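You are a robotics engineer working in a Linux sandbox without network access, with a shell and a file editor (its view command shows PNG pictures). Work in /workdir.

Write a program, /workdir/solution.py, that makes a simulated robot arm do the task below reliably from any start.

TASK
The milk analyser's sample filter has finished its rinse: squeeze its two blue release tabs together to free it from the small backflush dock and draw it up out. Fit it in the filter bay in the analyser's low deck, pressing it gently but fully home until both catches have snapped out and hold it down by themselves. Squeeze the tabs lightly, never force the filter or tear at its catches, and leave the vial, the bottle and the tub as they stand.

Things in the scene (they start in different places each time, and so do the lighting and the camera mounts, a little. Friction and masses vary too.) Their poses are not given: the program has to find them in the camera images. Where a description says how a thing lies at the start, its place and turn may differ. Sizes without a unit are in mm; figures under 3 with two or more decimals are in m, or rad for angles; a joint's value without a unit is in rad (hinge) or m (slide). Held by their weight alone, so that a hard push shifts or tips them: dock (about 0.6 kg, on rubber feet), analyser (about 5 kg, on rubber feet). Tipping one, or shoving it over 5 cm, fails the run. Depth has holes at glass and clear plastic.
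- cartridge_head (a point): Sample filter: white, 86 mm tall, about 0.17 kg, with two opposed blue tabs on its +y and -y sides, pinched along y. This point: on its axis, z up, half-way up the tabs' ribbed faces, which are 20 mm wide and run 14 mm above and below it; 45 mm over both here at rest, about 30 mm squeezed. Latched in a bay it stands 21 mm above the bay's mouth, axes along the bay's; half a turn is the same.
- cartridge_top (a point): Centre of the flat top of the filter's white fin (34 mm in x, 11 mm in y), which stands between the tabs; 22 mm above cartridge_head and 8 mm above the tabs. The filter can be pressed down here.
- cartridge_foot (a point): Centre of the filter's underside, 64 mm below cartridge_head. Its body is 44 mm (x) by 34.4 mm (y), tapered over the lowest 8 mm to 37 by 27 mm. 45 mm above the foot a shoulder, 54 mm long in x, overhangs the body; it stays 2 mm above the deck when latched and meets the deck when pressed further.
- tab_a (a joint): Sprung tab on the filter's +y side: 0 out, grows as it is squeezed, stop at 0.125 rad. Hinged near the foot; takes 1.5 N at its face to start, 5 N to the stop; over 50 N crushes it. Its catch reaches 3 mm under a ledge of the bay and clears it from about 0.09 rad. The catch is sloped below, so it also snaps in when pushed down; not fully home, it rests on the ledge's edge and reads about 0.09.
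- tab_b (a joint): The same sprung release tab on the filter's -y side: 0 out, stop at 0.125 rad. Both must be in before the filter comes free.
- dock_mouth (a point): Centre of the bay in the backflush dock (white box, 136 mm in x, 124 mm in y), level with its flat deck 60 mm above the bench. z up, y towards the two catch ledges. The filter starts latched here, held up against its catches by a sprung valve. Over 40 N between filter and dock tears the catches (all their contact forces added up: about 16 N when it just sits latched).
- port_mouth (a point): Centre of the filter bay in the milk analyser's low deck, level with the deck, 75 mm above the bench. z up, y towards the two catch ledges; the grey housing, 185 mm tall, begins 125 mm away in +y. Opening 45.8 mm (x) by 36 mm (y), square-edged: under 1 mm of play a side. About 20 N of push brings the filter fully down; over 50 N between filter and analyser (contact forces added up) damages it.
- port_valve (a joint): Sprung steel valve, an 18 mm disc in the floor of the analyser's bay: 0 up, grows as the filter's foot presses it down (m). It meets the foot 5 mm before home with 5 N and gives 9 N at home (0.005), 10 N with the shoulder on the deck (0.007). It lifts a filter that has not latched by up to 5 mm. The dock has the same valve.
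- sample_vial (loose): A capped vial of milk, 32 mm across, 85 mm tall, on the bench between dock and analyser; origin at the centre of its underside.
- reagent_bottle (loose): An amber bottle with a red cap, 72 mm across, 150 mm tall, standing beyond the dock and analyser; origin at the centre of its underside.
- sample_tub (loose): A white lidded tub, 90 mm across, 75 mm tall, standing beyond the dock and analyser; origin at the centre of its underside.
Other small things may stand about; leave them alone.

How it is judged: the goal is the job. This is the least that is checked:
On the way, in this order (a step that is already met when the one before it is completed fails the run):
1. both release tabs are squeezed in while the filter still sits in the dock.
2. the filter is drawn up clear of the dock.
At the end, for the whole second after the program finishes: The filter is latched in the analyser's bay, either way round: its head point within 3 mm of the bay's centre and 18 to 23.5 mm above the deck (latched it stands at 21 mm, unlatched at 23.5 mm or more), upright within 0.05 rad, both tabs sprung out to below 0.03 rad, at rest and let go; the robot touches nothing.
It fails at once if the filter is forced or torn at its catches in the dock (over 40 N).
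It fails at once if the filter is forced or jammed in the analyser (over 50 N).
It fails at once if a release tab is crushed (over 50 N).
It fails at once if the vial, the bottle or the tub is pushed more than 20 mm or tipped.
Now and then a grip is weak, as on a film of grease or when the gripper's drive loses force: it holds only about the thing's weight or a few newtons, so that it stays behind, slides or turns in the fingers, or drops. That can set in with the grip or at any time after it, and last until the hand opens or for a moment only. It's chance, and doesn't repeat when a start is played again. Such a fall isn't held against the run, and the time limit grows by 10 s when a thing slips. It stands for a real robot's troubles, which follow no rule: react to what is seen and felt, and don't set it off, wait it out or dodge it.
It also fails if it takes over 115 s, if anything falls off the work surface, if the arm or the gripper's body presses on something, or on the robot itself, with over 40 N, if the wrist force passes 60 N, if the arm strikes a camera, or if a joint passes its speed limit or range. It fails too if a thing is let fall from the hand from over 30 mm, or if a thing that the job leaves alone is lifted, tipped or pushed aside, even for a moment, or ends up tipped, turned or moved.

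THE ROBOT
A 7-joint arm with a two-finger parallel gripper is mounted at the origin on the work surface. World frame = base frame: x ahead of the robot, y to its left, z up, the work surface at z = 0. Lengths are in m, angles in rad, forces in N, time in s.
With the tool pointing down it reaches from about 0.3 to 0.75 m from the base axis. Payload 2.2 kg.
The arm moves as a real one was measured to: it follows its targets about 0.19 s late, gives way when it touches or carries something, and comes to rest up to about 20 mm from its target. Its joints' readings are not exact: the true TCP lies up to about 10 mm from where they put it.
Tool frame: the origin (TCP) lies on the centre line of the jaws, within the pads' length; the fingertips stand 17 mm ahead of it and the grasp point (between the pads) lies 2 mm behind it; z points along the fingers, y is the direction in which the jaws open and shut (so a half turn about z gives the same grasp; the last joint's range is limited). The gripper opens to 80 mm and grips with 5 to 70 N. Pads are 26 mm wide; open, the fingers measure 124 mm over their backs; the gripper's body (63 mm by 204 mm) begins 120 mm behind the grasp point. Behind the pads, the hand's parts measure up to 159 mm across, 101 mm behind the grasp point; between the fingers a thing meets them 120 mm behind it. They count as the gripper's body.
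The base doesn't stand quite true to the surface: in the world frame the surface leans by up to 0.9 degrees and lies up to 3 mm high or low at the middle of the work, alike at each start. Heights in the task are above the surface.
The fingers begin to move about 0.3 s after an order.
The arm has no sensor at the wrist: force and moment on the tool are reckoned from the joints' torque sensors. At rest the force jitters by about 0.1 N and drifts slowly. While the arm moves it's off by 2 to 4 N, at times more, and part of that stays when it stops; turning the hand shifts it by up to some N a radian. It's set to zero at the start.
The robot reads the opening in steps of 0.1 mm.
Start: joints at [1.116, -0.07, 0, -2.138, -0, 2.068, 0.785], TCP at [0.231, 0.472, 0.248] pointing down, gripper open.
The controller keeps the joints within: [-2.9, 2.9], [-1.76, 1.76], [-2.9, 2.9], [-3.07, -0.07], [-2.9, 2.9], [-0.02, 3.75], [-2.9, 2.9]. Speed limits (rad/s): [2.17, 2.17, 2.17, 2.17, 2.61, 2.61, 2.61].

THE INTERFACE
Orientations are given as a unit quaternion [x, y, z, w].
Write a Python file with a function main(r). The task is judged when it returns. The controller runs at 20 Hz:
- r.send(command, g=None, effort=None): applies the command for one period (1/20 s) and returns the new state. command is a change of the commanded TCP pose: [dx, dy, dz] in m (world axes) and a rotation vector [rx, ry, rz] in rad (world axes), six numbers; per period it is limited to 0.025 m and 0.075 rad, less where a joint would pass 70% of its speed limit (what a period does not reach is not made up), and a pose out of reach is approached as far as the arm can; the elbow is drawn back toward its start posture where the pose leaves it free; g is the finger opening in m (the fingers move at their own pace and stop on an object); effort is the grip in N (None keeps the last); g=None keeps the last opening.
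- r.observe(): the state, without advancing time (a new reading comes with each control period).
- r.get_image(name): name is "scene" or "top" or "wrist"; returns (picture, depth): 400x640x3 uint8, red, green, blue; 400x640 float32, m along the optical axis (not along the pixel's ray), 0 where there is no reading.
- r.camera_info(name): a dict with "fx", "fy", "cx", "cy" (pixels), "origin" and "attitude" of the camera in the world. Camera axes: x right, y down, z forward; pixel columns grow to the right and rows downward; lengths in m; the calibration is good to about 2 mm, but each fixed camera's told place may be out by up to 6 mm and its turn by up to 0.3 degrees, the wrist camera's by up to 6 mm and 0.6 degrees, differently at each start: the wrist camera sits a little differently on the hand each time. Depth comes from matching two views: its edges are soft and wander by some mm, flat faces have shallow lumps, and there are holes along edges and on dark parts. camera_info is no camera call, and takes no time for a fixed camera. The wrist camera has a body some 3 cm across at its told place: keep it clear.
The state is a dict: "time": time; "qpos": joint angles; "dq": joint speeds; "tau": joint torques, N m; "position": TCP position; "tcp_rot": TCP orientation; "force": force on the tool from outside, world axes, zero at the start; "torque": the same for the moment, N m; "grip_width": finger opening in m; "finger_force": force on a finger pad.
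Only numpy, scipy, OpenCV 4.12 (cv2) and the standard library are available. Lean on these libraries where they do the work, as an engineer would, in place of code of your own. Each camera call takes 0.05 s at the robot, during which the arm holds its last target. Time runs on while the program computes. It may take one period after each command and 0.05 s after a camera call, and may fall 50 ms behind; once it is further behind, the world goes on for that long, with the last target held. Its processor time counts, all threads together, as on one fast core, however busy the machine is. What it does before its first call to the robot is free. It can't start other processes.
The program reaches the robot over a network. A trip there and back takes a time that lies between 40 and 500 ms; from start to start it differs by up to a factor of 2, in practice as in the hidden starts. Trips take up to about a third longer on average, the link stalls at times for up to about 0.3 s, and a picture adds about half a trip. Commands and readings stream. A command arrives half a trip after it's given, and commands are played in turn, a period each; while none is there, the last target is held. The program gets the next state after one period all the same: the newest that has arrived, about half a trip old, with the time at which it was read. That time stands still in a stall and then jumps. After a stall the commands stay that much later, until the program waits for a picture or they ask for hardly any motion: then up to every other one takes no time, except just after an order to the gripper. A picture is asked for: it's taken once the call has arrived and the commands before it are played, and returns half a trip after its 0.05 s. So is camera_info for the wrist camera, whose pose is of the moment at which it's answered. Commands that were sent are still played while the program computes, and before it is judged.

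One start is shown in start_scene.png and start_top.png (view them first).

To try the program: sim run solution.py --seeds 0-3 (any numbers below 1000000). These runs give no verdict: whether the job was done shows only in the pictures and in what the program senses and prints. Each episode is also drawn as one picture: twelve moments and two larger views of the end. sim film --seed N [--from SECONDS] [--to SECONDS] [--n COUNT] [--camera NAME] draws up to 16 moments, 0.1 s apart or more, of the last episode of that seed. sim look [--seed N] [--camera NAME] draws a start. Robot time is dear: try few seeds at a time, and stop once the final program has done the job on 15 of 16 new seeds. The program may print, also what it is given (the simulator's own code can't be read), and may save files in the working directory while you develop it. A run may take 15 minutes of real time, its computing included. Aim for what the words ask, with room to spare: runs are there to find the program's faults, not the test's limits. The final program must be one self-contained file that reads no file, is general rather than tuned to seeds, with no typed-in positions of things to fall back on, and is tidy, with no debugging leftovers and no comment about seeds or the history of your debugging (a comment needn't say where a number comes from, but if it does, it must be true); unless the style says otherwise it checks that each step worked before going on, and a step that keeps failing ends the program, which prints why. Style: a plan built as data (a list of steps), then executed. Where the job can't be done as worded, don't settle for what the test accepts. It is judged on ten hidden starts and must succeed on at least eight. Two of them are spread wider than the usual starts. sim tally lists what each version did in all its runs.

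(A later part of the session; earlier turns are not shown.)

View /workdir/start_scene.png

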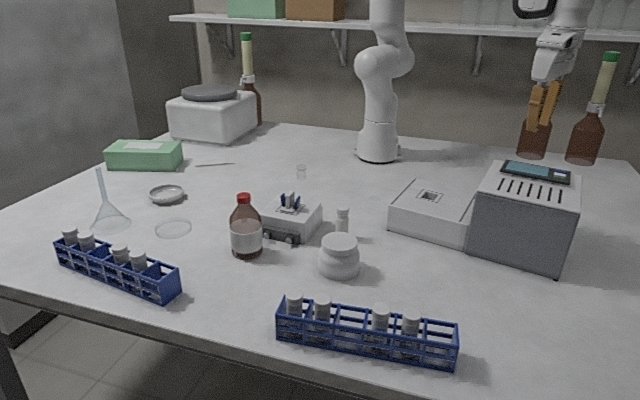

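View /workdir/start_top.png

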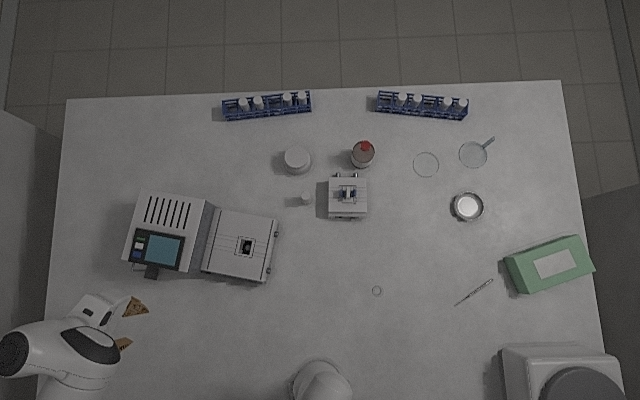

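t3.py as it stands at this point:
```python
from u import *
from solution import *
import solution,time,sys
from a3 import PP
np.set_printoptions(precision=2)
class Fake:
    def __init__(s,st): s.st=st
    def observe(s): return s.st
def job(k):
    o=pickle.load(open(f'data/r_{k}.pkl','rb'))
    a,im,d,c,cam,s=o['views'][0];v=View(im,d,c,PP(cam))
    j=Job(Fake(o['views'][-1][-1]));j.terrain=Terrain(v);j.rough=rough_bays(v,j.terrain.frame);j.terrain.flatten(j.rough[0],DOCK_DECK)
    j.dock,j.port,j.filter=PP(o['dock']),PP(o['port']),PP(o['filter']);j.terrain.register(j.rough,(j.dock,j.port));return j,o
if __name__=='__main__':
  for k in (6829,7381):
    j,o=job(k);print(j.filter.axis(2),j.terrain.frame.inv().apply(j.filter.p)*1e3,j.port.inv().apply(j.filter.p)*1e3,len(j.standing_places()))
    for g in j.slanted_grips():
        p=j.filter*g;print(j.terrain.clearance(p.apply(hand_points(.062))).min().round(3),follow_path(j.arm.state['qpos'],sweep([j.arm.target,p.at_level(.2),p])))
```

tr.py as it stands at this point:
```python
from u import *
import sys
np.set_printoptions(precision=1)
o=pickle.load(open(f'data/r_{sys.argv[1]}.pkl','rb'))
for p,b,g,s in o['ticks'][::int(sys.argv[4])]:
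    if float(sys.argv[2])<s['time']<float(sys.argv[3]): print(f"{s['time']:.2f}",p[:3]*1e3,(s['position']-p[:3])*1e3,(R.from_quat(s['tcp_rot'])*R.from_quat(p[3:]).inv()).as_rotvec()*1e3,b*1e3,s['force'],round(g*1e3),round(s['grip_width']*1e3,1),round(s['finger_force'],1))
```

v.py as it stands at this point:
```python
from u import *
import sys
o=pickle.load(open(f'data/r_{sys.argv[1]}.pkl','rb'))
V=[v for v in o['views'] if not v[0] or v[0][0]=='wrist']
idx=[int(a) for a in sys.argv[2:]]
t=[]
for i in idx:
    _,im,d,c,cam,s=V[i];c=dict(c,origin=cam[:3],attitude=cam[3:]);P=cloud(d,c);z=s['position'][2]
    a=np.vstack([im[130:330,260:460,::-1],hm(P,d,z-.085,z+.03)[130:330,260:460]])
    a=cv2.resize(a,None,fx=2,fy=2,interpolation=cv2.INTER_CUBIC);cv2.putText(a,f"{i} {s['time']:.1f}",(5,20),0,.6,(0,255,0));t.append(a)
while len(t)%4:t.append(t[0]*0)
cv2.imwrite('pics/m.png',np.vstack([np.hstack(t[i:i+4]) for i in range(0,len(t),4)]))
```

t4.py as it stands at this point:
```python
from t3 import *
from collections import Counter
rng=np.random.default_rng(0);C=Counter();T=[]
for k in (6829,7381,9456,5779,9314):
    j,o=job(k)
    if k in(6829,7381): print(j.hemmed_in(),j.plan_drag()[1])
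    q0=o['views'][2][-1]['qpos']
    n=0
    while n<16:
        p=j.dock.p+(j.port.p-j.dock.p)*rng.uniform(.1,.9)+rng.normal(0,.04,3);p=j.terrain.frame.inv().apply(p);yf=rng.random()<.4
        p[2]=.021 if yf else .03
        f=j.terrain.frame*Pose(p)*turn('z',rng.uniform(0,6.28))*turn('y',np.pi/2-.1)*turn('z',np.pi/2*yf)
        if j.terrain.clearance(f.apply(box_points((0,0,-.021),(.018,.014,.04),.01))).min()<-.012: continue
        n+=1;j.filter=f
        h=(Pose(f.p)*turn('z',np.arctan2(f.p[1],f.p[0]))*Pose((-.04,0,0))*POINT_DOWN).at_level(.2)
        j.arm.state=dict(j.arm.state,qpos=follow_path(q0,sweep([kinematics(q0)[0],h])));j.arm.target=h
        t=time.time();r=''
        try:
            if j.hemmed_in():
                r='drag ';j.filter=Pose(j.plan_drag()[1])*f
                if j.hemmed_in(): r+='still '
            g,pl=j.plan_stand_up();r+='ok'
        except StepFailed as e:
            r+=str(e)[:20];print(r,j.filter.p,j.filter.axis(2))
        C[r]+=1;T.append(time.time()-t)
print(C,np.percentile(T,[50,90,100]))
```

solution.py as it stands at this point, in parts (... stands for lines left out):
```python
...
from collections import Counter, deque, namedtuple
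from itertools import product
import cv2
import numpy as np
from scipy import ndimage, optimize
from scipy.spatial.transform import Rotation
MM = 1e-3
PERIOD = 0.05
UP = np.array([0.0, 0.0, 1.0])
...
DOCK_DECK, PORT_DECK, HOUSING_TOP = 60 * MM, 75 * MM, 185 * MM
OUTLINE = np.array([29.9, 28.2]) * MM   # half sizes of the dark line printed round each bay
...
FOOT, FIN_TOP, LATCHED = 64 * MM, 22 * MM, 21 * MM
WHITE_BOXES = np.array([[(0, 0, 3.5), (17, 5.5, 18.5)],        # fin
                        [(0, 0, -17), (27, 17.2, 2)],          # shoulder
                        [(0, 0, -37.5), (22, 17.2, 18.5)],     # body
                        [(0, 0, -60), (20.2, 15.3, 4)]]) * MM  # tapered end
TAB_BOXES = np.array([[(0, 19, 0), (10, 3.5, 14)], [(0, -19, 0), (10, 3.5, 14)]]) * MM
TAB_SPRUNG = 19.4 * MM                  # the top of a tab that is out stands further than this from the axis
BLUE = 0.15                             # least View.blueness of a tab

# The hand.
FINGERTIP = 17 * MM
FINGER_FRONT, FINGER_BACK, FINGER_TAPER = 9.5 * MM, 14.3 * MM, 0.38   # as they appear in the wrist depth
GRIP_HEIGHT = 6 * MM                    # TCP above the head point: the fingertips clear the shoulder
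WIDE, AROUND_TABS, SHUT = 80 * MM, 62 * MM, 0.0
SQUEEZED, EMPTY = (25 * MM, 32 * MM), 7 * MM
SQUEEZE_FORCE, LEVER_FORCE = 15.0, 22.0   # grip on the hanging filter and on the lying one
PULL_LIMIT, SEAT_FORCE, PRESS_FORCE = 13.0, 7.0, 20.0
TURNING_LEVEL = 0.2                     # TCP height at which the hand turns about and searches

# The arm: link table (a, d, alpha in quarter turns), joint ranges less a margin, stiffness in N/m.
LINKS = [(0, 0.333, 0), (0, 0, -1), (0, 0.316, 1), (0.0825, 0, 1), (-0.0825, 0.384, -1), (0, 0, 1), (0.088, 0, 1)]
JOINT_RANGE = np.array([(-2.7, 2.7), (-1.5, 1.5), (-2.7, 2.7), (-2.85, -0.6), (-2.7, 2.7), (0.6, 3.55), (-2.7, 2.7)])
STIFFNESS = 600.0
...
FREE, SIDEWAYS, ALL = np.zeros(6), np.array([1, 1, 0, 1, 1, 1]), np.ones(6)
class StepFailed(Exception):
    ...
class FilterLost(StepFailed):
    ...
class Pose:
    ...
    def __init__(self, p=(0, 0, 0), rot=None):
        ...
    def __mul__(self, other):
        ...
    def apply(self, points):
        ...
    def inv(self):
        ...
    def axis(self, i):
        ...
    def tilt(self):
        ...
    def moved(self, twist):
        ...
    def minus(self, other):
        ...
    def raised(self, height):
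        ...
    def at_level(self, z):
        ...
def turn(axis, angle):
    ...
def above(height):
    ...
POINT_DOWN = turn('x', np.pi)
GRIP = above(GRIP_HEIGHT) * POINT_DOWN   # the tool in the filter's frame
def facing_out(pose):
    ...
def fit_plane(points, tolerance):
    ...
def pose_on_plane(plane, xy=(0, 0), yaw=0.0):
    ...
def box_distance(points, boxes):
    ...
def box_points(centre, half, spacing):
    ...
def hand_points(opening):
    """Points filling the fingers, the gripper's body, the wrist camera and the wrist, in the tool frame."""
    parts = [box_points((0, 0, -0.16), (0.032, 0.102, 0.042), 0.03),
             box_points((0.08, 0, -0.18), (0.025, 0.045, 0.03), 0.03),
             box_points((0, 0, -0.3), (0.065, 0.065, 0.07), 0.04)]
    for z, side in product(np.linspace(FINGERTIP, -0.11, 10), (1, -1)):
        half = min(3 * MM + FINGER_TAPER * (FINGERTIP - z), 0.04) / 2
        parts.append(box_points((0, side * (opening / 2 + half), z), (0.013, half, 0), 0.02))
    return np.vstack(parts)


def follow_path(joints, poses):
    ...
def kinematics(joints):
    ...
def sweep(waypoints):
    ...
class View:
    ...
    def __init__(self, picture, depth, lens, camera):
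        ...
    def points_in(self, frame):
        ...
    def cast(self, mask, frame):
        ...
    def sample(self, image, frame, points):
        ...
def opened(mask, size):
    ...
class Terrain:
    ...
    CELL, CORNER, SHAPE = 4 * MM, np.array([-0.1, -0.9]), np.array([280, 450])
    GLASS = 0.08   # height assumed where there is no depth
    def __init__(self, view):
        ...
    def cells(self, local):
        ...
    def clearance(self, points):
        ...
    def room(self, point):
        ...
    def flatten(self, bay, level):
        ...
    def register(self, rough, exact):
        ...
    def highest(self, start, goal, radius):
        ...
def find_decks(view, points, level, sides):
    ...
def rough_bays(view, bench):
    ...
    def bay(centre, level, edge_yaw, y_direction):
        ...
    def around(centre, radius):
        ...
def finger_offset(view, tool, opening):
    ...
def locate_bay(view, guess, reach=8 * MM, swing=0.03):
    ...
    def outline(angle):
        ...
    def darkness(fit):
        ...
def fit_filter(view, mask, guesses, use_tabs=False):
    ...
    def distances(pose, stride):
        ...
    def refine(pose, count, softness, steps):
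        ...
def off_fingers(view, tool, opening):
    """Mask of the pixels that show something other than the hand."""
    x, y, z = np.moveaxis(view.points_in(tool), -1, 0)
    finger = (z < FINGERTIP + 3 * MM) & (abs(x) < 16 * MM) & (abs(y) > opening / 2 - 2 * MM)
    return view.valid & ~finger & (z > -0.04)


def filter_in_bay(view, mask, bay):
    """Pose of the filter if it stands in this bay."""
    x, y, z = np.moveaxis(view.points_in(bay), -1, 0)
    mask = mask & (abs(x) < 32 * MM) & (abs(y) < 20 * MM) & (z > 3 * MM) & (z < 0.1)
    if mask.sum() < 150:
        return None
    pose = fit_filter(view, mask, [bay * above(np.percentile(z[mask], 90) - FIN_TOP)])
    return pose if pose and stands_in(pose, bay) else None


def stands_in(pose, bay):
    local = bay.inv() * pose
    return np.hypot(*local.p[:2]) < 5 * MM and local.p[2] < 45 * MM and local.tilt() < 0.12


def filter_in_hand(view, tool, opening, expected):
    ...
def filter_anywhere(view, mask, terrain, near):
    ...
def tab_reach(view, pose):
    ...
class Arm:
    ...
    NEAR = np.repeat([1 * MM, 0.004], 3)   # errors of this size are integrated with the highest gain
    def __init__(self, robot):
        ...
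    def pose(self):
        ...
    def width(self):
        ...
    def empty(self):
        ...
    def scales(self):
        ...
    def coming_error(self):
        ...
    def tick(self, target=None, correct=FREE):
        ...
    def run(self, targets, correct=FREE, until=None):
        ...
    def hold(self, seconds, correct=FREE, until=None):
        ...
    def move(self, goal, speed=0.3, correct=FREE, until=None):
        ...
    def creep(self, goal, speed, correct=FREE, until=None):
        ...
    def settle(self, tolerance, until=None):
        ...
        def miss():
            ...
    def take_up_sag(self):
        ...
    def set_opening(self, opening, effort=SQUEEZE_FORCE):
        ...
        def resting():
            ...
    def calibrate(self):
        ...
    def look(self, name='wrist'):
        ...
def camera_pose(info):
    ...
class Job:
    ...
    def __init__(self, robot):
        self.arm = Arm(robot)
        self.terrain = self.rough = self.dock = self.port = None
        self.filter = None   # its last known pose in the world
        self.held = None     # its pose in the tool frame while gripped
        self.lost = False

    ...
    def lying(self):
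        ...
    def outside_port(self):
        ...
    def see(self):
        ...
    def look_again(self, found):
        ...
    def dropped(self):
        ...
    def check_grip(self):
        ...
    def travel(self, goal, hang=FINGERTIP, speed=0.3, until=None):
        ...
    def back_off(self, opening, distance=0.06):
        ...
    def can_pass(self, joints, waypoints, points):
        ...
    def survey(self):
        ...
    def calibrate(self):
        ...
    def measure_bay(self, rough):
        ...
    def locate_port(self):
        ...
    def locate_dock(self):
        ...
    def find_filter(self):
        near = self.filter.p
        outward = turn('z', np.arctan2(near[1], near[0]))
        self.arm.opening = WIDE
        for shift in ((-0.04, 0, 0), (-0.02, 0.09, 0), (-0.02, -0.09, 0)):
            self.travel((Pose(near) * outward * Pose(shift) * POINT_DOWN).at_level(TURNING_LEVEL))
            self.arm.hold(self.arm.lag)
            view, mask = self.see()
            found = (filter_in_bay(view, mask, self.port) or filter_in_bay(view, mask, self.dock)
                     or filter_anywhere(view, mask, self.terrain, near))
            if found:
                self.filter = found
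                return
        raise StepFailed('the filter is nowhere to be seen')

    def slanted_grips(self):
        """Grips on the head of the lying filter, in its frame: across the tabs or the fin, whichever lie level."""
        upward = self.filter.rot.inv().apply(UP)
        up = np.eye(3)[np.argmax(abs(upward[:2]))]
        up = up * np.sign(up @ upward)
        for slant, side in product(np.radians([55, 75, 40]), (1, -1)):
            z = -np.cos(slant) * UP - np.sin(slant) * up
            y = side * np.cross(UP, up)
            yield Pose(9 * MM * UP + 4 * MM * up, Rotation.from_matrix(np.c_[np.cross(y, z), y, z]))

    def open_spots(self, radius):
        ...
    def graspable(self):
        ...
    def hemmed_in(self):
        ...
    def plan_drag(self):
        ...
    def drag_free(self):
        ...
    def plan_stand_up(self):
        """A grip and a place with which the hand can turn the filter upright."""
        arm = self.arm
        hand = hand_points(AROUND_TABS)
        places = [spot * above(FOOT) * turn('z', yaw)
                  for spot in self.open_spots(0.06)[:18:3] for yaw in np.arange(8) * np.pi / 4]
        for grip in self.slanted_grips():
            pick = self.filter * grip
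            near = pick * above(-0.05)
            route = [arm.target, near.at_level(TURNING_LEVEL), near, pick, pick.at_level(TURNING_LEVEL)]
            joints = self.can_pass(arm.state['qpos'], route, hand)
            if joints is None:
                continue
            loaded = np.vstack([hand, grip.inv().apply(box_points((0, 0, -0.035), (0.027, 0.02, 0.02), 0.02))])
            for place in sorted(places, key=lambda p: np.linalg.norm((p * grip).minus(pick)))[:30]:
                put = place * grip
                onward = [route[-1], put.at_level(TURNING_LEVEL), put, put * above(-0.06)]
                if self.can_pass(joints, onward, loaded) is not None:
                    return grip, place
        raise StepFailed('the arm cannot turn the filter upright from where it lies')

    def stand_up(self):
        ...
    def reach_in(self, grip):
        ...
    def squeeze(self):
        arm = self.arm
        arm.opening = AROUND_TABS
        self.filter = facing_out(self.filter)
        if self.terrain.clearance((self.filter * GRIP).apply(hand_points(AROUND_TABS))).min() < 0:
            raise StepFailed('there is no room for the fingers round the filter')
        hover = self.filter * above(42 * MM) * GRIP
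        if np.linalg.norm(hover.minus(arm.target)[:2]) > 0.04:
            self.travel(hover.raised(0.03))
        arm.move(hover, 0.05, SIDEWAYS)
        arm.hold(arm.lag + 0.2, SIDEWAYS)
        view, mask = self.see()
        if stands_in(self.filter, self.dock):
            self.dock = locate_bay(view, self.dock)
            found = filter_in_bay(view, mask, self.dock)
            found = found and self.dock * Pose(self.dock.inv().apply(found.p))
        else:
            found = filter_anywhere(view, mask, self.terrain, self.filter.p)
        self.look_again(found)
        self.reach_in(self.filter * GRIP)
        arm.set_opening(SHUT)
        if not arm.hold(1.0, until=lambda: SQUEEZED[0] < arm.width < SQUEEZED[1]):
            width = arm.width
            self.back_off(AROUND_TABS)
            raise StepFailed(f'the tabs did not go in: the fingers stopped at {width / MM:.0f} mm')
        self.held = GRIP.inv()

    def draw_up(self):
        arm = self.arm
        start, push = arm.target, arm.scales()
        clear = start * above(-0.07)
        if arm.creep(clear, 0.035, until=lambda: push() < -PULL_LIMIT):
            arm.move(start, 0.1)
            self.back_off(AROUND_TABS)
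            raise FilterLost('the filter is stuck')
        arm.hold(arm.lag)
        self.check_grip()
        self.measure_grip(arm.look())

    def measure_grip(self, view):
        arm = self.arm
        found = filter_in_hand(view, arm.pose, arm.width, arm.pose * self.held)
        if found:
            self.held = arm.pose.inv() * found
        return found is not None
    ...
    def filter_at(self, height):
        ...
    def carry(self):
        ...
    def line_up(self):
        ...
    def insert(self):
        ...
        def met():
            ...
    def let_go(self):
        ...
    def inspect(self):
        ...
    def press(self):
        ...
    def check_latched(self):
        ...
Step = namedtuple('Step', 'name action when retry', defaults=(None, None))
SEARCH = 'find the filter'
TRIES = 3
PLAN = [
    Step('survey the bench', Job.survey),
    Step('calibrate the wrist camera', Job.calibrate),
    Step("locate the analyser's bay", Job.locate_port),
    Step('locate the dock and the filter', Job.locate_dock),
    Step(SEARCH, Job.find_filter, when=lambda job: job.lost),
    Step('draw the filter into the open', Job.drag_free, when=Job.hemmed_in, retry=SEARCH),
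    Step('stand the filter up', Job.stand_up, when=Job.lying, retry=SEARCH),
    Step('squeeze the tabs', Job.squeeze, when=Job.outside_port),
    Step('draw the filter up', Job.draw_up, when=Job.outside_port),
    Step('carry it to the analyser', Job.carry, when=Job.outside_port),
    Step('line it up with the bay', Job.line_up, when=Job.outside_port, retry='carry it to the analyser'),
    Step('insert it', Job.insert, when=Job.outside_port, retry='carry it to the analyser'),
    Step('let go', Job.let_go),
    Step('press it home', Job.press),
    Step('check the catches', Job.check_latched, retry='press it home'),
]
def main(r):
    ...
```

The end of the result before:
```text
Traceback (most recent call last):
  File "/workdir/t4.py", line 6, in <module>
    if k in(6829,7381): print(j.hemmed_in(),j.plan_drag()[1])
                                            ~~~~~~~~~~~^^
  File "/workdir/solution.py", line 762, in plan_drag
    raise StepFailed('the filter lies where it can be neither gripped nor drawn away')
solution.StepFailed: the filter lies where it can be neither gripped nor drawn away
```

```bash
cd /workdir; wc -l solution.py; cat > t5.py <<'E'
from t3 import *
for k in (6829,7381):
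    self,o=job(k);arm=self.arm
    middle = self.filter * above(-0.035)
    shell = middle.apply(box_points((0, 0, 0), (0.022, 0.017, 0), 0.05))
    contact = Pose(middle.p).at_level(shell[:, 2].max())
    outline = self.filter.apply(box_points((0, 0, -0.021), (0.022, 0.02, 0.043), 0.012))
    hand = hand_points(SHUT)
    for heading in np.arange(16)*np.pi/8:
        pull = .06 * np.array([np.cos(heading), np.sin(heading), 0])
        ov=np.array([np.mean(self.terrain.clearance(outline + t * pull) < -12 * MM) for t in np.linspace(0, 1, 6)])
        touch = facing_out(contact * turn('z', heading) * turn('y', 0.25) * turn('z', np.pi / 2) * above(FINGERTIP) * POINT_DOWN)
        route = [arm.target, touch.raised(0.06), touch, Pose(pull) * touch]
        print(round(heading,1),ov,self.terrain.clearance(touch.apply(hand)).min().round(3),follow_path(arm.state['qpos'],sweep(route)))
E
python3 t5.py
```

```text
1038 solution.py
0.0 [0.28 0.3  0.35 0.4  0.44 0.44] -0.0 [ 0.23  0.39 -0.03 -1.93  0.07  2.08 -0.63]
0.4 [0.28 0.29 0.36 0.4  0.44 0.44] 0.0 [ 0.24  0.4   0.05 -1.92 -0.05  2.07  2.28]
0.8 [0.28 0.3  0.36 0.41 0.44 0.44] -0.01 [ 0.28  0.36  0.09 -1.98 -0.15  2.11  2.03]
1.2 [0.28 0.3  0.36 0.44 0.44 0.44] -0.01 [ 0.31  0.29  0.12 -2.1  -0.25  2.19  1.77]
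1.6 [0.28 0.29 0.37 0.43 0.44 0.44] -0.01 [ 0.34  0.2   0.14 -2.25 -0.34  2.3   1.5 ]
2.0 [0.28 0.28 0.34 0.4  0.44 0.44] -0.005 [ 0.35  0.08  0.14 -2.43 -0.41  2.44  1.2 ]
2.4 [0.28 0.28 0.35 0.4  0.44 0.44] -0.012 [ 0.34 -0.03  0.11 -2.6  -0.47  2.61  0.85]
2.7 [0.28 0.29 0.34 0.39 0.44 0.43] -0.004 [ 0.33 -0.12  0.05 -2.75 -0.48  2.77  0.41]
3.1 [0.28 0.28 0.34 0.4  0.44 0.44] 0.01 None
3.5 [0.28 0.28 0.34 0.4  0.43 0.44] 0.003 None
3.9 [0.28 0.28 0.35 0.41 0.44 0.44] 0.006 [ 0.23 -0.15 -0.06 -2.79  0.44  2.82  1.33]
4.3 [0.28 0.3  0.34 0.41 0.44 0.43] 0.006 [ 0.2  -0.06 -0.13 -2.65  0.48  2.66  0.84]
4.7 [0.28 0.3  0.34 0.41 0.44 0.44] 0.008 [ 0.18  0.05 -0.15 -2.48  0.43  2.49  0.46]
5.1 [0.28 0.29 0.34 0.41 0.44 0.44] 0.003 [ 0.18  0.16 -0.15 -2.3   0.36  2.34  0.15]
5.5 [0.28 0.3  0.34 0.4  0.44 0.44] -0.012 [ 0.18  0.27 -0.12 -2.14  0.27  2.22 -0.12]
5.9 [0.28 0.3  0.34 0.4  0.44 0.44] -0.004 [ 0.2   0.34 -0.08 -2.01  0.18  2.13 -0.38]
0.0 [0.27 0.28 0.33 0.4  0.44 0.44] -0.001 [ 0.36  0.38 -0.05 -1.95  0.11  2.09 -0.54]
0.4 [0.27 0.3  0.32 0.4  0.44 0.44] -0.004 [ 0.4   0.4  -0.01 -1.92  0.    2.07 -0.79]
0.8 [0.27 0.27 0.35 0.42 0.44 0.44] -0.006 [ 0.41  0.38  0.06 -1.95 -0.11  2.09  2.12]
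1.2 [0.27 0.29 0.34 0.42 0.44 0.44] -0.009 [ 0.44  0.33  0.11 -2.05 -0.22  2.16  1.87]
1.6 [0.27 0.29 0.36 0.44 0.44 0.45] -0.01 [ 0.47  0.24  0.13 -2.19 -0.31  2.26  1.6 ]
2.0 [0.27 0.29 0.35 0.41 0.44 0.44] -0.007 [ 0.49  0.13  0.13 -2.36 -0.39  2.4   1.32]
2.4 [0.27 0.29 0.36 0.38 0.43 0.44] -0.007 [ 0.49  0.02  0.12 -2.54 -0.46  2.55  0.99]
2.7 [0.27 0.29 0.33 0.38 0.41 0.43] -0.006 [ 0.47 -0.09  0.07 -2.7  -0.49  2.72  0.59]
3.1 [0.27 0.28 0.34 0.39 0.42 0.41] 0.008 [ 0.47 -0.16 -0.03 -2.82 -0.43  2.87  0.06]
3.5 [0.27 0.3  0.32 0.38 0.42 0.42] 0.004 None
3.9 [0.27 0.27 0.33 0.38 0.42 0.42] 0.009 [ 0.37 -0.16 -0.03 -2.83  0.4   2.88  1.54]
4.3 [0.27 0.25 0.32 0.39 0.42 0.42] 0.007 [ 0.36 -0.09 -0.11 -2.7   0.48  2.72  0.99]
4.7 [0.27 0.28 0.33 0.4  0.43 0.41] 0.009 [ 0.33  0.02 -0.15 -2.54  0.46  2.55  0.58]
5.1 [0.27 0.27 0.33 0.4  0.43 0.43] 0.004 [ 0.32  0.13 -0.15 -2.37  0.39  2.4   0.25]
5.5 [0.27 0.28 0.32 0.4  0.42 0.44] -0.005 [ 0.32  0.24 -0.13 -2.19  0.31  2.26 -0.03]
5.9 [0.27 0.28 0.33 0.39 0.43 0.44] -0.007 [ 0.33  0.32 -0.09 -2.05  0.21  2.16 -0.29]
```

```bash
cd /workdir; cat > t5.py <<'E'
from t3 import *
self,o=job(6829)
outline = self.filter.apply(box_points((0, 0, -0.021), (0.022, 0.02, 0.043), 0.012))
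print(outline.min(0),outline.max(0),outline.shape)
for d in ((0,0,0),(0,-.06,0),(0,.06,0),(-.06,0,0)):
    print(np.percentile(self.terrain.clearance(outline+d)*1e3,[0,10,30,50,100]))
A=cv2.applyColorMap((self.terrain.grid*1200).clip(0,255).astype('u1'),cv2.COLORMAP_TURBO)
A[self.terrain.cells(self.terrain.frame.inv().apply(outline))]=255
cv2.imwrite('pics/m.png',cv2.resize(A,None,fx=3,fy=3,interpolation=0))
E
python3 t5.py; grep -n "^def \|^class " solution.py | wc -l; grep -n "    def " solution.py | awk '{print $3}' | sort | uniq -d; sed -n 755,764p solution.py
```

View /workdir/pics/m.png

```text
[0.44 0.1  0.04] [0.5  0.15 0.13] (225, 3)
[-49.28 -35.21 -10.43   9.54  87.3 ]
[-50.14 -44.21 -24.01  -3.43  45.93]
[-49.56 -45.04 -24.24  -3.48  41.51]
[-51.91 -45.61 -25.15  -4.1   41.14]
32
__init__(self,
calibrate(self):
                continue
            leaning = contact * turn('z', heading) * turn('y', 0.25)
            touch = facing_out(leaning * turn('z', np.pi / 2) * above(FINGERTIP) * POINT_DOWN)
            route = [arm.target, touch.raised(0.06), touch, Pose(pull) * touch]
            if self.can_pass(arm.state['qpos'], route, hand) is not None:
                best = room, touch, pull
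        if best is None:
            raise StepFailed('the filter lies where it can be neither gripped nor drawn away')
        return best[1:]
```

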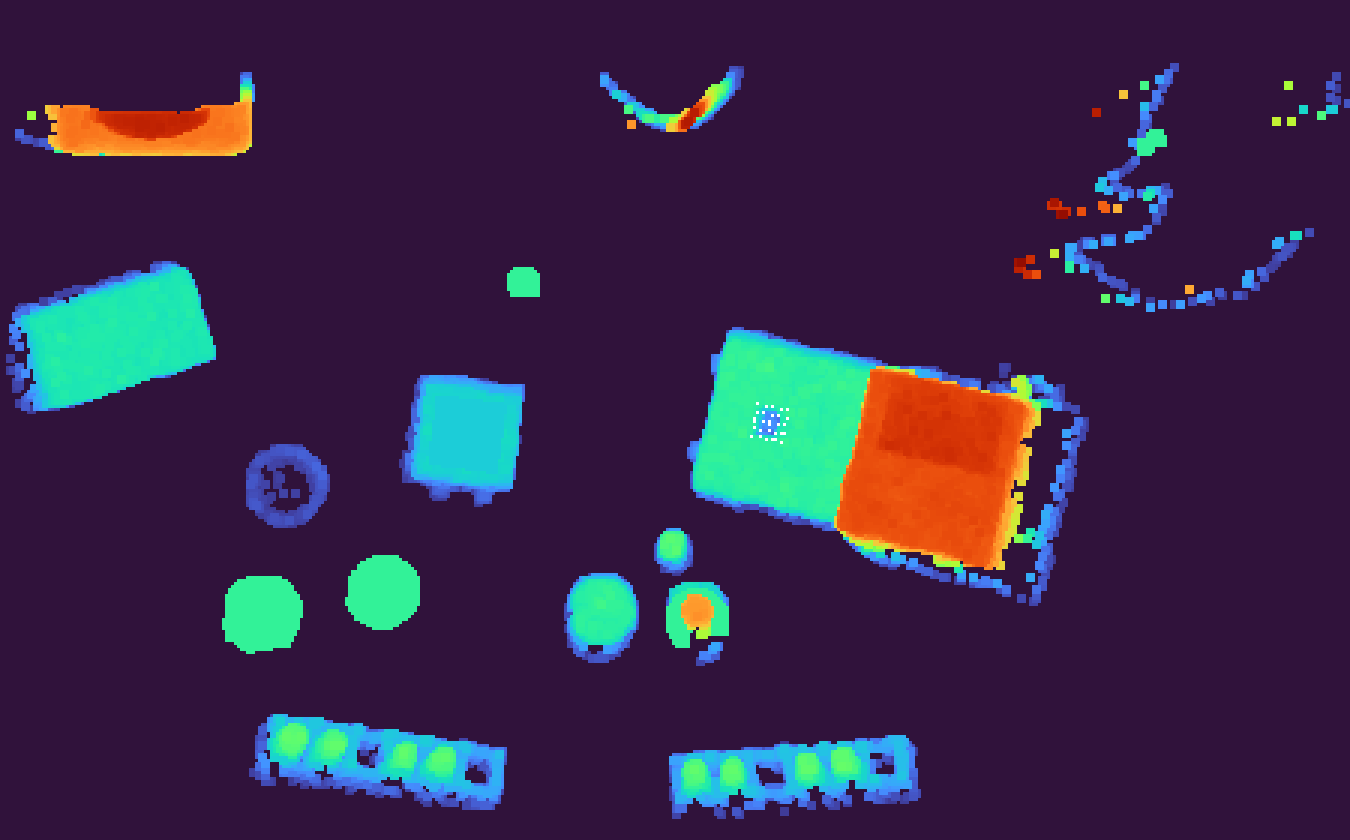

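```bash
cd /workdir; python3 - <<'E'
s=open('t4.py').read()
s=s.replace("    if k in(6829,7381): print(j.hemmed_in(),j.plan_drag()[1])\n","")
s=s.replace("        if j.terrain.clearance(f.apply","""        if n==0 and k==6829: f=Pose((.377,.0246,.0304))*turn('z',2.87)*turn('y',np.pi/2-.11)
        if n==0 and k==7381: f=Pose((.3766,.0615,.033))*turn('z',2.54)*turn('y',np.pi/2-.11)
        if n and j.terrain.clearance(f.apply""").replace("        C[r]+=1","        if n==1: print(k,r)\n        C[r]+=1")
open('t4.py','w').write(s)
E
python3 t4.py
```

```text
drag the arm cannot turn  [ 0.38 -0.07  0.03] [-0.96  0.27  0.11]
6829 drag the arm cannot turn 
the arm cannot turn  [ 0.45 -0.03  0.04] [-0.96  0.26  0.09]
7381 drag ok
drag the arm cannot turn  [ 0.42 -0.03  0.03] [-1.   -0.05  0.08]
the arm cannot turn  [0.44 0.04 0.03] [-0.69 -0.72  0.08]
9456 drag ok
the arm cannot turn  [ 0.38 -0.06  0.02] [-0.9   0.42  0.09]
the arm cannot turn  [ 0.4  -0.05  0.02] [-0.87  0.49  0.1 ]
5779 drag ok
the arm cannot turn  [ 0.51 -0.18  0.02] [-0.97  0.21  0.09]
9314 ok
Counter({'ok': 51, 'drag ok': 22, 'the arm cannot turn ': 5, 'drag the arm cannot turn ': 2}) [0.16 0.28 0.56]
```

```bash
cd /workdir; sed -i 's/minus(pick)))\[:30\]:/minus(pick))):/; s/np.radians(\[55, 75, 40\])/np.radians([55, 70, 40, 80])/; s/self.open_spots(0.06)\[:18:3\]/self.open_spots(0.06)[:32:4]/' solution.py; python3 t4.py; cat solution.py harness.py drop.py > devdrop.py; sim run devdrop.py --seeds 7-8 | grep -v -E "survey|calibrate|locate the"
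```

```text
drag the arm cannot turn  [ 0.38 -0.07  0.03] [-0.96  0.27  0.11]
6829 drag the arm cannot turn 
7381 drag ok
drag the arm cannot turn  [ 0.42 -0.03  0.03] [-1.   -0.05  0.08]
the arm cannot turn  [0.47 0.04 0.03] [0.85 0.51 0.12]
the arm cannot turn  [ 0.44 -0.08  0.03] [-0.99  0.14  0.09]
the arm cannot turn  [0.44 0.04 0.03] [-0.69 -0.72  0.08]
9456 drag ok
the arm cannot turn  [ 0.38 -0.06  0.02] [-0.9   0.42  0.09]
the arm cannot turn  [ 0.4  -0.05  0.02] [-0.87  0.49  0.1 ]
5779 drag ok
9314 ok
Counter({'ok': 52, 'drag ok': 21, 'the arm cannot turn ': 5, 'drag the arm cannot turn ': 2}) [0.12 0.26 0.38]
seed 7: ran (90.26 s, 1.83 s of it while the program computed)
  peaks (forces smoothed over 0.04 s; joint_speed as a share of its limit): {'wrist_N': 19.46, 'joint_speed': 0.43}
  printed:
          # off [ 2.  -2.2  0.7] lag 0.503
      8.7 s  squeeze the tabs
     16.5 s  draw the filter up
          # held True [ -1.3  -0.6   1.    9.7  -0.8 -13.8] 27.359
     19.5 s  carry it to the analyser
          # drop at 0.129
      failed: the filter slipped from the fingers
     22.2 s  find the filter
          # found [395.1 -69.2  31.7] [-99.4  -0.1  11.1]
     24.0 s  stand the filter up
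          # found [ 373.1 -225.6   65.2] [ -1.4  -1.  100. ]
     52.0 s  squeeze the tabs
     60.2 s  draw the filter up
          # held True [-0.2 -0.7 -1.4 -5.1  4.4  4.3] 27.032
     63.3 s  carry it to the analyser
     68.4 s  line it up with the bay
          # held True [-0.3 -0.7 -1.4 -5.1  3.5 -5.3] 27.032
     70.8 s  insert it
     74.3 s  let go
     76.2 s  press it home
      pressed with 20 N
     87.7 s  check the catches
      latched: head 20.9 mm above the deck, tabs at 21.4 and 20.6 mm
    Done.
    key 7381
seed 8: ran (88.73 s, 1.91 s of it while the program computed)
  peaks (forces smoothed over 0.04 s; joint_speed as a share of its limit): {'wrist_N': 21.3, 'joint_speed': 0.66}
  printed:
          # off [ 0.4 -2.5 -2.6] lag 0.483
      8.4 s  squeeze the tabs
     14.9 s  draw the filter up
          # held True [-0.  -0.4 -0.3 -1.2  1.9  2.5] 27.468
     17.8 s  carry it to the analyser
          # drop at 0.22
      failed: the filter slipped from the fingers
     20.5 s  find the filter
          # found [416.8 -13.1  28.9] [-99.3   3.4  11.4]
     22.4 s  stand the filter up
          # found [592.  -69.9  65.6] [ 1.6 -3.6 99.9]
     51.1 s  squeeze the tabs
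     60.1 s  draw the filter up
          # held True [-0.1 -0.5 -0.2 12.  -3.6  9.7] 27.577
     63.0 s  carry it to the analyser
     66.8 s  line it up with the bay
          # held True [-0.1 -0.5 -0.1 14.9 -4.4  4. ] 27.577
     69.1 s  insert it
     72.4 s  let go
     74.3 s  press it home
      pressed with 21 N
     86.3 s  check the catches
      latched: head 21.0 mm above the deck, tabs at 21.6 and 20.3 mm
    Done.
    key 9456
seed 7 drawn, picture: /workdir/pics/film_22_7.png
seed 8 drawn, picture: /workdir/pics/film_22_8.png
2 run
```

```bash
cd /workdir; sim film --seed 8 --from 22 --to 52 --n 16 --camera scene; python3 tr.py 9456 22 51 14
```

```text
picture: /workdir/pics/part_0_8.png
23.23 [433.4  55.1 200. ] [ 8.1  3.4 -4.9] [ -8.  -27.3  37.4] [  2.4  -2.3  -1.4  -1.  -16.4  -1.6] [-0.7  3.4 -0.3] 62 80.0 0.0
23.93 [427.2  39.6 200. ] [11.5  5.1 -5.7] [-77.7 -51.7 253.1] [  2.4  -2.3  -1.4  -1.  -16.4  -1.6] [-0.4  4.1  0.4] 62 62.0 0.0
24.60 [417.5  15.3 200. ] [15.1 13.3 -7.2] [-116.9  -64.5  404.2] [  2.4  -2.3  -1.4  -1.  -16.4  -1.6] [-0.4  6.5  0.4] 62 62.0 0.0
25.29 [407.2 -10.5 200. ] [11.6 13.8 -7. ] [-115.7  -49.3  426.2] [  2.4  -2.3  -1.4  -1.  -16.4  -1.6] [1.8 6.8 0.2] 62 62.0 0.0
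26.00 [399.2 -30.6 200. ] [ 6.6 11.8 -6.3] [-76.5 -23.7 320.3] [  2.4  -2.3  -1.4  -1.  -16.4  -1.6] [2.2 6.6 1.5] 62 62.0 0.0
26.70 [396.2 -38.  199.4] [ 3.3  6.7 -5.6] [-33.2  -1.7 149.2] [  2.2  -2.6  -1.4   0.5 -16.7  -4.1] [3.2 7.1 1. ] 62 62.0 0.0
27.41 [396.2 -38.  120.8] [-1.3 -0.8 68.2] [ 2.1 10.2  4.3] [  1.5  -4.   -1.4   6.1 -28.8 -14.1] [4.6 5.2 2.9] 62 62.0 0.0
28.12 [396.2 -38.   77.8] [-6.   3.1 25.4] [ 19.2 -12.5 -12.8] [  5.8  -3.9  -1.4  -8.  -20.7  -0. ] [4.4 4.1 1.7] 62 62.0 0.0
29.68 [396.6 -37.3  75.6] [ 2.3 -1.   1.3] [ 4.8 -4.4  0.1] [  8.4  -6.1  -0.9 -14.4 -17.7   0.8] [3.1 5.  1. ] 62 62.0 0.0
30.41 [400.9 -30.4  58.7] [-3.4 -4.4 12. ] [ 0.7 -2.6  7. ] [  6.7  -6.1  -0.9 -17.4 -15.7  -2.4] [5.1 5.  1.4] 62 62.0 0.0
31.10 [406.1 -22.2  38.5] [-3.8 -5.7 13. ] [ 2.6 -5.4  2.1] [  8.5  -5.1  -0.9 -18.4 -16.4  -1.4] [4.5 5.4 2. ] 62 62.0 0.0
31.79 [407.6 -19.6  32.4] [0.5 0.1 2.3] [-0.7  1.2  1.4] [  8.   -4.3  -0.9 -19.5 -16.   -1.2] [4.7 4.4 1.4] 62 62.0 0.0
32.48 [407.6 -19.6  32.4] [1.4 1.9 0.3] [-2.7  1.   1.7] [  6.3  -6.5  -1.  -16.  -19.   -4.2] [3.1 4.5 1.4] 62 62.0 0.0
33.17 [407.6 -19.6  32.4] [ 1.2 -1.6  0.1] [-3.9 -1.9 -2.4] [  4.5  -5.9  -1.3 -10.5 -17.1  -2.5] [3.9 5.7 1.3] 62 62.0 0.0
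33.90 [407.6 -19.6  32.4] [ 0.9 -1.2 -0.3] [-3.7 -1.  -1.3] [  3.5  -4.1  -1.   -4.4 -16.3   0.1] [4.2 4.7 1.6] 62 62.0 0.0
34.60 [407.6 -19.6  32.4] [ 0.9 -1.3 -0.3] [-3.5 -1.  -1.7] [  3.4  -4.1  -1.   -4.  -16.2   0.1] [3.9 5.3 1.9] 0 55.0 0.0
35.30 [407.6 -19.6  61.1] [  0.9  -1.3 -29.1] [-3.4 -0.9 -1.9] [  3.4  -4.1  -1.   -4.  -16.2   0.1] [4.2 5.4 2.6] 0 26.6 21.7
35.94 [407.6 -19.6 200. ] [  12.9   -4.7 -111.5] [-10.6  12.2  12.5] [  3.4  -4.1  -1.   -4.  -16.2   0.1] [ 5.5  5.4 -1.9] 0 26.6 21.7
36.67 [417.3 -22.7 200. ] [-4.9  0.4 -5.7] [  67.3   67.2 -114. ] [  3.4  -4.1  -1.   -4.  -16.2   0.1] [ 5.   4.2 -0.6] 0 26.6 21.7
37.41 [442.2 -30.6 200. ] [-18.1   5.5  -4.2] [ 145.3  161.3 -236. ] [  3.4  -4.1  -1.   -4.  -16.2   0.1] [ 2.9  6.6 -1.8] 0 26.6 21.7
38.08 [476.1 -41.4 200. ] [-26.    5.1  -4.9] [ 181.5  216.5 -313.4] [  3.4  -4.1  -1.   -4.  -16.2   0.1] [ 0.8  6.1 -0.5] 0 26.6 21.7
38.79 [512.9 -53.1 200. ] [-31.1   6.9  -8. ] [ 193.   219.8 -319.6] [  3.4  -4.1  -1.   -4.  -16.2   0.1] [-1.5  6.5 -0.4] 0 26.6 21.7
39.49 [546.4 -63.8 200. ] [-25.8   2.9 -11. ] [ 149.7  201.6 -287. ] [  3.4  -4.1  -1.   -4.  -16.2   0.1] [-2.6  5.3 -4.8] 0 26.6 21.7
40.20 [570.4 -71.4 200. ] [-19.2  -1.   -9.4] [  95.1  137.9 -219.8] [  3.4  -4.1  -1.   -4.  -16.2   0.1] [-2.4  3.7 -5.5] 0 26.6 21.7
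40.90 [578.8 -74.1 199.4] [-7.8 -3.2 -7.6] [ 10.1  43.3 -74.9] [  3.4  -3.8  -1.   -3.1 -16.2   0.1] [-0.7  2.3 -4.2] 0 26.6 21.7
41.58 [578.8 -74.1 119.5] [-5.3 -2.2 60.5] [-17.9  10.3  -5.6] [  4.9   0.2  -1.   16.3 -17.2   3.5] [-0.6  2.1 -4.6] 0 26.6 21.7
42.24 [578.8 -74.1  94.2] [-6.   2.2  6.7] [ 8.8  7.7 10.4] [ 12.2  -0.5  -1.   15.6 -29.9  -5.3] [-0.7  2.  -5.4] 0 26.6 21.7
42.99 [578.8 -74.1  86.9] [3.  1.4 4.7] [ 11.2 -15.    3.8] [ 10.7  -3.2  -1.   -1.9 -20.5  -8. ] [-0.3  2.9 -5.5] 0 26.6 21.7
43.67 [578.8 -74.1  69.9] [ 0.7 -0.7 11.7] [-6.5 -8.3  7.2] [  8.5  -2.7  -1.    0.7  -7.8 -15.5] [-0.2  1.8 -4.4] 0 26.6 21.7
44.41 [578.8 -74.1  52.9] [-0.   0.7 14.2] [ 0.4 -2.2 -0.4] [  9.7  -2.3  -1.    8.4  -8.3 -18.4] [-0.9  2.7 -1.6] 0 26.5 21.7
45.10 [578.8 -74.1  61.3] [6.2 1.9 5.2] [ 20.9 -18.4  -1.3] [  9.6  -2.6  -1.    7.8  -7.3 -18.2] [-3.3  0.4  4.8] 80 26.5 21.8
45.77 [578.8 -74.1  61.3] [6.4 1.8 5.2] [ 20.2 -17.8  -1.5] [  9.6  -2.6  -1.    7.8  -7.3 -18.2] [-1.7  1.9 -2.8] 80 41.6 1.9
46.50 [577.6 -75.3  62.9] [6.6 1.5 0.5] [ 14.9 -14.3  -2.4] [  9.6  -2.6  -1.    7.8  -7.3 -18.2] [ 0.7  2.4 -3.8] 80 80.0 0.0
47.11 [ 544.5 -107.4  106.4] [ 39.8  31.5 -42.6] [ 13.6 -13.6  -5.6] [  9.6  -2.6  -1.    7.8  -7.3 -18.2] [ 0.2  3.7 -4.3] 80 80.0 0.0
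47.89 [ 543.2 -108.6  194.9] [ 15.1  -4.8 -88.5] [  6.7 -24.6 -26.5] [  9.6  -2.6  -1.    7.8  -7.3 -18.2] [-0.1  2.4 -5.2] 80 80.0 0.0
48.58 [ 543.  -100.2  200. ] [ 15.4 -13.6  -0.6] [  55.2 -215.3  145.1] [  9.6  -2.6  -1.    7.8  -7.3 -18.2] [-0.2  1.1 -4.3] 80 80.0 0.0
49.29 [542.5 -80.1 200. ] [ 16.2 -11.8  14.7] [ 164.6 -435.3  331. ] [  9.6  -2.6  -1.    7.8  -7.3 -18.2] [-1.8  2.2 -4.3] 80 80.0 0.0
50.00 [542.1 -66.6 200. ] [ 5.9 -1.8 -0.3] [  98.7 -246.2  189.4] [  9.6  -2.6  -1.    7.8  -7.3 -18.2] [ 0.6  2.3 -0.9] 80 80.0 0.0
```

View /workdir/pics/part_0_8.png

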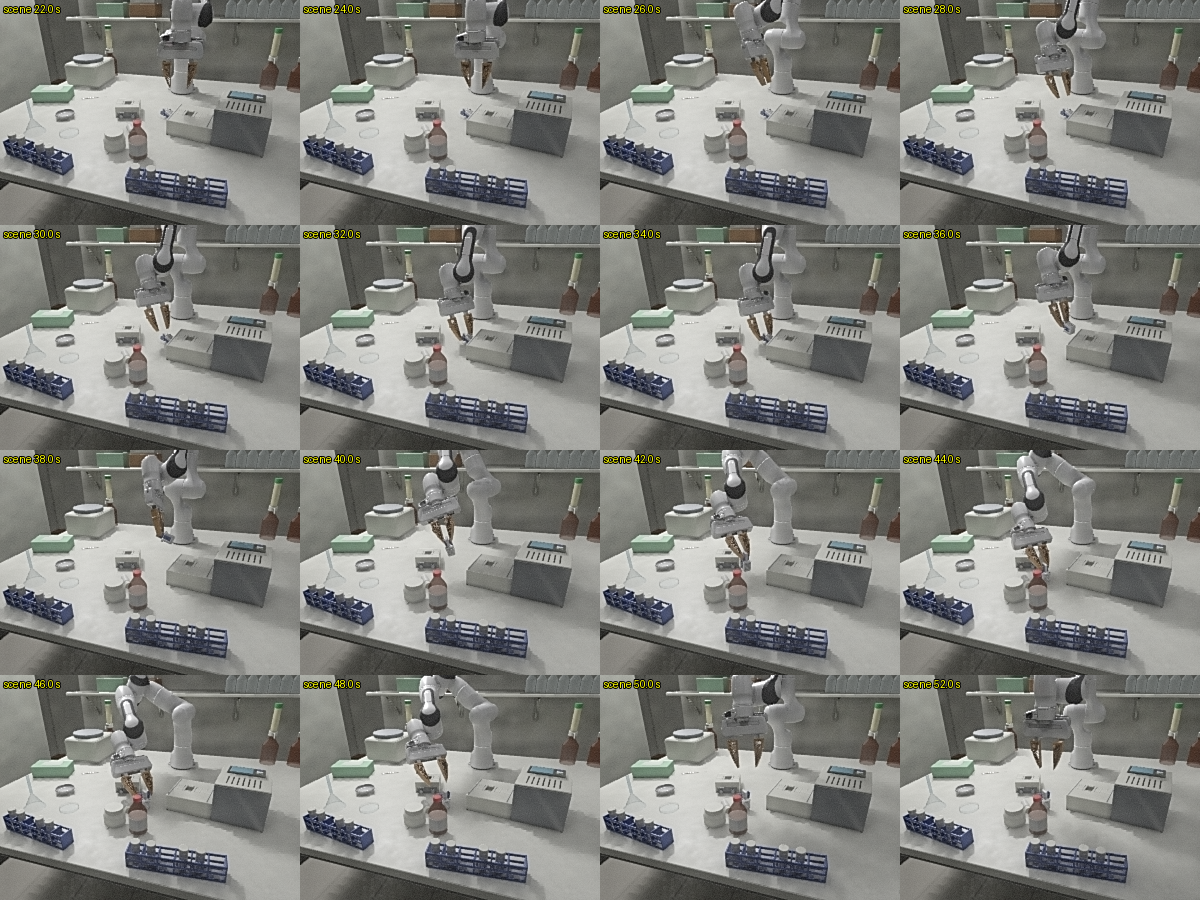

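```bash
cd /workdir; python3 - <<'E'
s=open('/workdir/solution.py').read()
def rep(a,b):
    global s
    assert s.count(a)==1,a
    s=s.replace(a,b)
rep('''"""Points filling the fingers, the gripper's body, the wrist camera and the wrist, in the tool frame."""
    parts = [box_points((0, 0, -0.16), (0.032, 0.102, 0.042), 0.03),
             box_points((0.08, 0, -0.18), (0.025, 0.045, 0.03), 0.03),
             box_points((0, 0, -0.3), (0.065, 0.065, 0.07), 0.04)]''','''"""Points in the tool frame filling the fingers and, with a margin, the gripper's body, the camera and the wrist."""
    parts = [box_points((0, 0, -0.155), (0.045, 0.115, 0.05), 0.03),
             box_points((0.08, 0, -0.18), (0.035, 0.055, 0.04), 0.03),
             box_points((0, 0, -0.3), (0.075, 0.075, 0.08), 0.035)]''')
rep("GRIP_HEIGHT = 6 * MM","GRIP_HEIGHT = 7 * MM")
rep("np.hypot(*local.p[:2]) < 5 * MM","np.hypot(*local.p[:2]) < 10 * MM")
rep("PULL_LIMIT, SEAT_FORCE, PRESS_FORCE = 13.0","PULL_LIMIT, SEAT_FORCE, PRESS_FORCE = 11.0")
rep("""        self.reach_in(self.filter * GRIP)
""","""        self.reach_in(self.filter * GRIP)
        self.load = arm.scales()
""")
rep("""        self.lost = False
""","""        self.load = None     # tells the upward force on the hand, counted from before the grip
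        self.lost = False
""")
rep("""        start, push = arm.target, arm.scales()
        clear = start * above(-0.07)
        if arm.creep(clear, 0.035, until=lambda: push() < -PULL_LIMIT):
            arm.move(start, 0.1)
""","""        if arm.creep(arm.target * above(-0.07), 0.03, until=lambda: self.load() < -PULL_LIMIT):
            arm.move(arm.target.at_level(arm.pose.p[2]), 0.1)
""")
rep("""        self.measure_grip(arm.look())

    def measure_grip(self, view):
        arm = self.arm
""","""        self.measure_grip(arm.look())

    def measure_grip(self, view):
        \"\"\"Update how the filter sits in the fingers; returns whether that could be measured.\"\"\"
        arm = self.arm
        if not between_fingers(view, arm.pose, arm.width):
            raise FilterLost('there is nothing between the fingers')
""")
rep('''def filter_in_bay(''','''def between_fingers(view, tool, opening):
    """Whether anything is seen between the pads."""
    x, y, z = np.moveaxis(view.points_in(tool), -1, 0)
    return np.sum(off_fingers(view, tool, opening) & (abs(x) < 25 * MM) & (abs(y) < opening / 2) & (z < FINGERTIP + 3 * MM)) > 60


def filter_in_bay(''')
rep("""        near = self.filter.p
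        outward = turn('z', np.arctan2(near[1], near[0]))
        self.arm.opening = WIDE
        for shift in ((-0.04, 0, 0), (-0.02, 0.09, 0), (-0.02, -0.09, 0)):
            self.travel((Pose(near) * outward * Pose(shift) * POINT_DOWN).at_level(TURNING_LEVEL))
""","""        self.arm.opening = WIDE
        for near in (self.filter.p, (self.dock.p + self.port.p) / 2, self.port.p, self.dock.p):
            outward = Pose(near) * turn('z', np.arctan2(near[1], near[0]))
            self.travel((outward * Pose((-0.04, 0, 0)) * POINT_DOWN).at_level(TURNING_LEVEL))
""")
open('/workdir/solution.py','w').write(s)
E
cat > surv.py <<'E'

import pickle
def main(r):
    j=Job(r); j.survey(); j.calibrate()
    d,p=j.rough; np.set_printoptions(precision=2,suppress=True)
    print(d.p[:2],round(d.rot.as_rotvec()[2],2),p.p[:2],round(p.rot.as_rotvec()[2],2),j.arm.mount.p*1e3,round(j.arm.lag,2))
E
cat solution.py surv.py > devs.py; sim run devs.py --seeds 100-129 | grep -v -E "peaks|printed|drawn|: ran"
cat > t5.py <<'E'
from t3 import *
j,o=job(6829);q0=o['views'][2][-1]['qpos']
for f in (Pose((.38,-.07,.031))*turn('z',2.87)*turn('y',np.pi/2-.11),Pose((.43,-.05,.031))*turn('z',3.1)*turn('y',np.pi/2-.11)):
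  j.filter=f
  h=(Pose(f.p)*turn('z',np.arctan2(f.p[1],f.p[0]))*Pose((-.04,0,0))*POINT_DOWN).at_level(.2)
  q=follow_path(q0,sweep([kinematics(q0)[0],h]));hand=hand_points(.062)
  places=[spot*above(FOOT)*turn('z',yaw) for spot in j.open_spots(.06)[:32:4] for yaw in np.arange(8)*np.pi/4]
  print(len(j.open_spots(.06)))
  for g in j.slanted_grips():
    pick=f*g;near=pick*above(-.05);route=[h,near.at_level(.2),near,pick,pick.at_level(.2)]
    q1=follow_path(q,sweep(route))
    print(j.terrain.clearance(pick.apply(hand)).min().round(3),q1,sum(j.terrain.clearance((p*g).apply(hand)).min()>0 for p in places),q1 is not None and sum(follow_path(q1,sweep([route[-1],(p*g).at_level(.2),p*g])) is not None for p in places))
E
python3 t5.py
```

```text
    [ 0.59 -0.33] -0.46 [0.52 0.09] 0.13 [  85.8   -22.99 -169.87] 0.59
    [ 0.52 -0.24] 0.09 [0.55 0.17] 0.05 [  84.09  -23.92 -171.46] 0.51
    [ 0.5  -0.11] -0.21 [0.52 0.17] 0.23 [  79.39  -22.68 -176.5 ] 0.49
    [ 0.53 -0.3 ] 0.37 [0.5 0.2] 0.01 [  84.25  -25.92 -169.84] 0.62
    [ 0.65 -0.15] -0.39 [0.5  0.16] 0.21 [  84.51  -21.75 -168.5 ] 0.57
    [ 0.59 -0.14] -0.02 [0.53 0.21] -0.15 [  80.68  -29.03 -173.38] 0.54
    [ 0.55 -0.18] 0.01 [0.42 0.29] 0.33 [  81.31  -24.02 -168.38] 0.66
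    [ 0.45 -0.26] 0.21 [0.45 0.09] -0.23 [  81.62  -24.96 -174.41] 0.6
    [ 0.64 -0.26] -0.18 [0.45 0.1 ] 0.01 [  85.86  -22.66 -172.96] 0.42
    [ 0.48 -0.28] -0.19 [0.55 0.15] 0.15 [  80.3   -28.64 -170.85] 0.56
    [ 0.5  -0.34] 0.04 [0.46 0.14] -0.21 [  84.86  -23.4  -167.11] 0.64
    [ 0.57 -0.36] 0.16 [0.55 0.06] -0.2 [  83.57  -24.58 -172.5 ] 0.6
    [ 0.52 -0.17] -0.5 [0.43 0.17] 0.32 [  80.61  -26.74 -171.75] 0.55
    [ 0.53 -0.36] 0.07 [0.58 0.13] -0.07 [  76.55  -23.81 -173.18] 0.52
    [ 0.6  -0.32] 0.19 [0.46 0.01] 0.08 [  83.57  -23.39 -174.58] 0.54
    [ 0.48 -0.21] 0.28 [0.55 0.09] 0.02 [  79.14  -22.97 -178.1 ] 0.51
    [ 0.53 -0.12] 0.45 [0.62 0.2 ] 0.32 [  77.12  -20.31 -176.  ] 0.44
    [ 0.54 -0.39] -0.15 [0.41 0.13] -0.25 [  79.39  -23.42 -174.84] 0.61
    [ 0.62 -0.2 ] -0.28 [0.65 0.11] 0.15 [  81.04  -21.27 -174.8 ] 0.45
    [ 0.49 -0.27] -0.33 [0.6  0.02] -0.13 [  87.53  -24.68 -166.23] 0.5
    [ 0.47 -0.2 ] 0.2 [ 0.49 -0.01] -0.05 [  80.86  -20.58 -173.75] 0.49
    [ 0.56 -0.31] 0.05 [0.35 0.26] 0.3 [  77.87  -26.95 -170.28] 0.54
    [ 0.56 -0.32] -0.29 [0.54 0.07] 0.12 [  83.46  -24.16 -172.45] 0.5
    [ 0.65 -0.2 ] -0.29 [0.66 0.22] 0.26 [  82.13  -22.46 -169.02] 0.57
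    [ 0.68 -0.13] 0.21 [0.59 0.23] 0.35 [  85.21  -23.78 -173.72] 0.64
    [ 0.66 -0.17] -0.31 [0.5  0.25] -0.11 [  81.6   -25.63 -172.91] 0.59
    [ 0.53 -0.21] 0.49 [0.51 0.31] -0.19 [  82.96  -21.4  -171.27] 0.49
    [ 0.42 -0.36] 0.42 [0.53 0.29] 0.33 [  83.33  -21.62 -172.55] 0.58
    [ 0.61 -0.36] -0.07 [0.6  0.13] 0.22 [  77.83  -26.81 -170.22] 0.52
    [ 0.48 -0.31] 0.37 [0.57 0.24] -0.22 [  84.26  -21.1  -173.44] 0.56
30 run
20
0.011 None 39 False
0.011 None 14 False
0.012 None 14 False
0.012 None 5 False
0.01 None 40 False
0.01 None 39 False
0.014 [ 0.77 -0.84 -0.91 -2.68 -0.73  2.02 -1.69] 0 12
0.014 None 0 False
23
0.01 None 47 False
0.01 None 20 False
0.012 None 23 False
0.012 None 10 False
0.01 None 48 False
0.01 None 47 False
0.013 None 1 False
0.013 [ 0.33 -0.41 -0.45 -2.59 -0.22  2.27  0.88] 0 28
```

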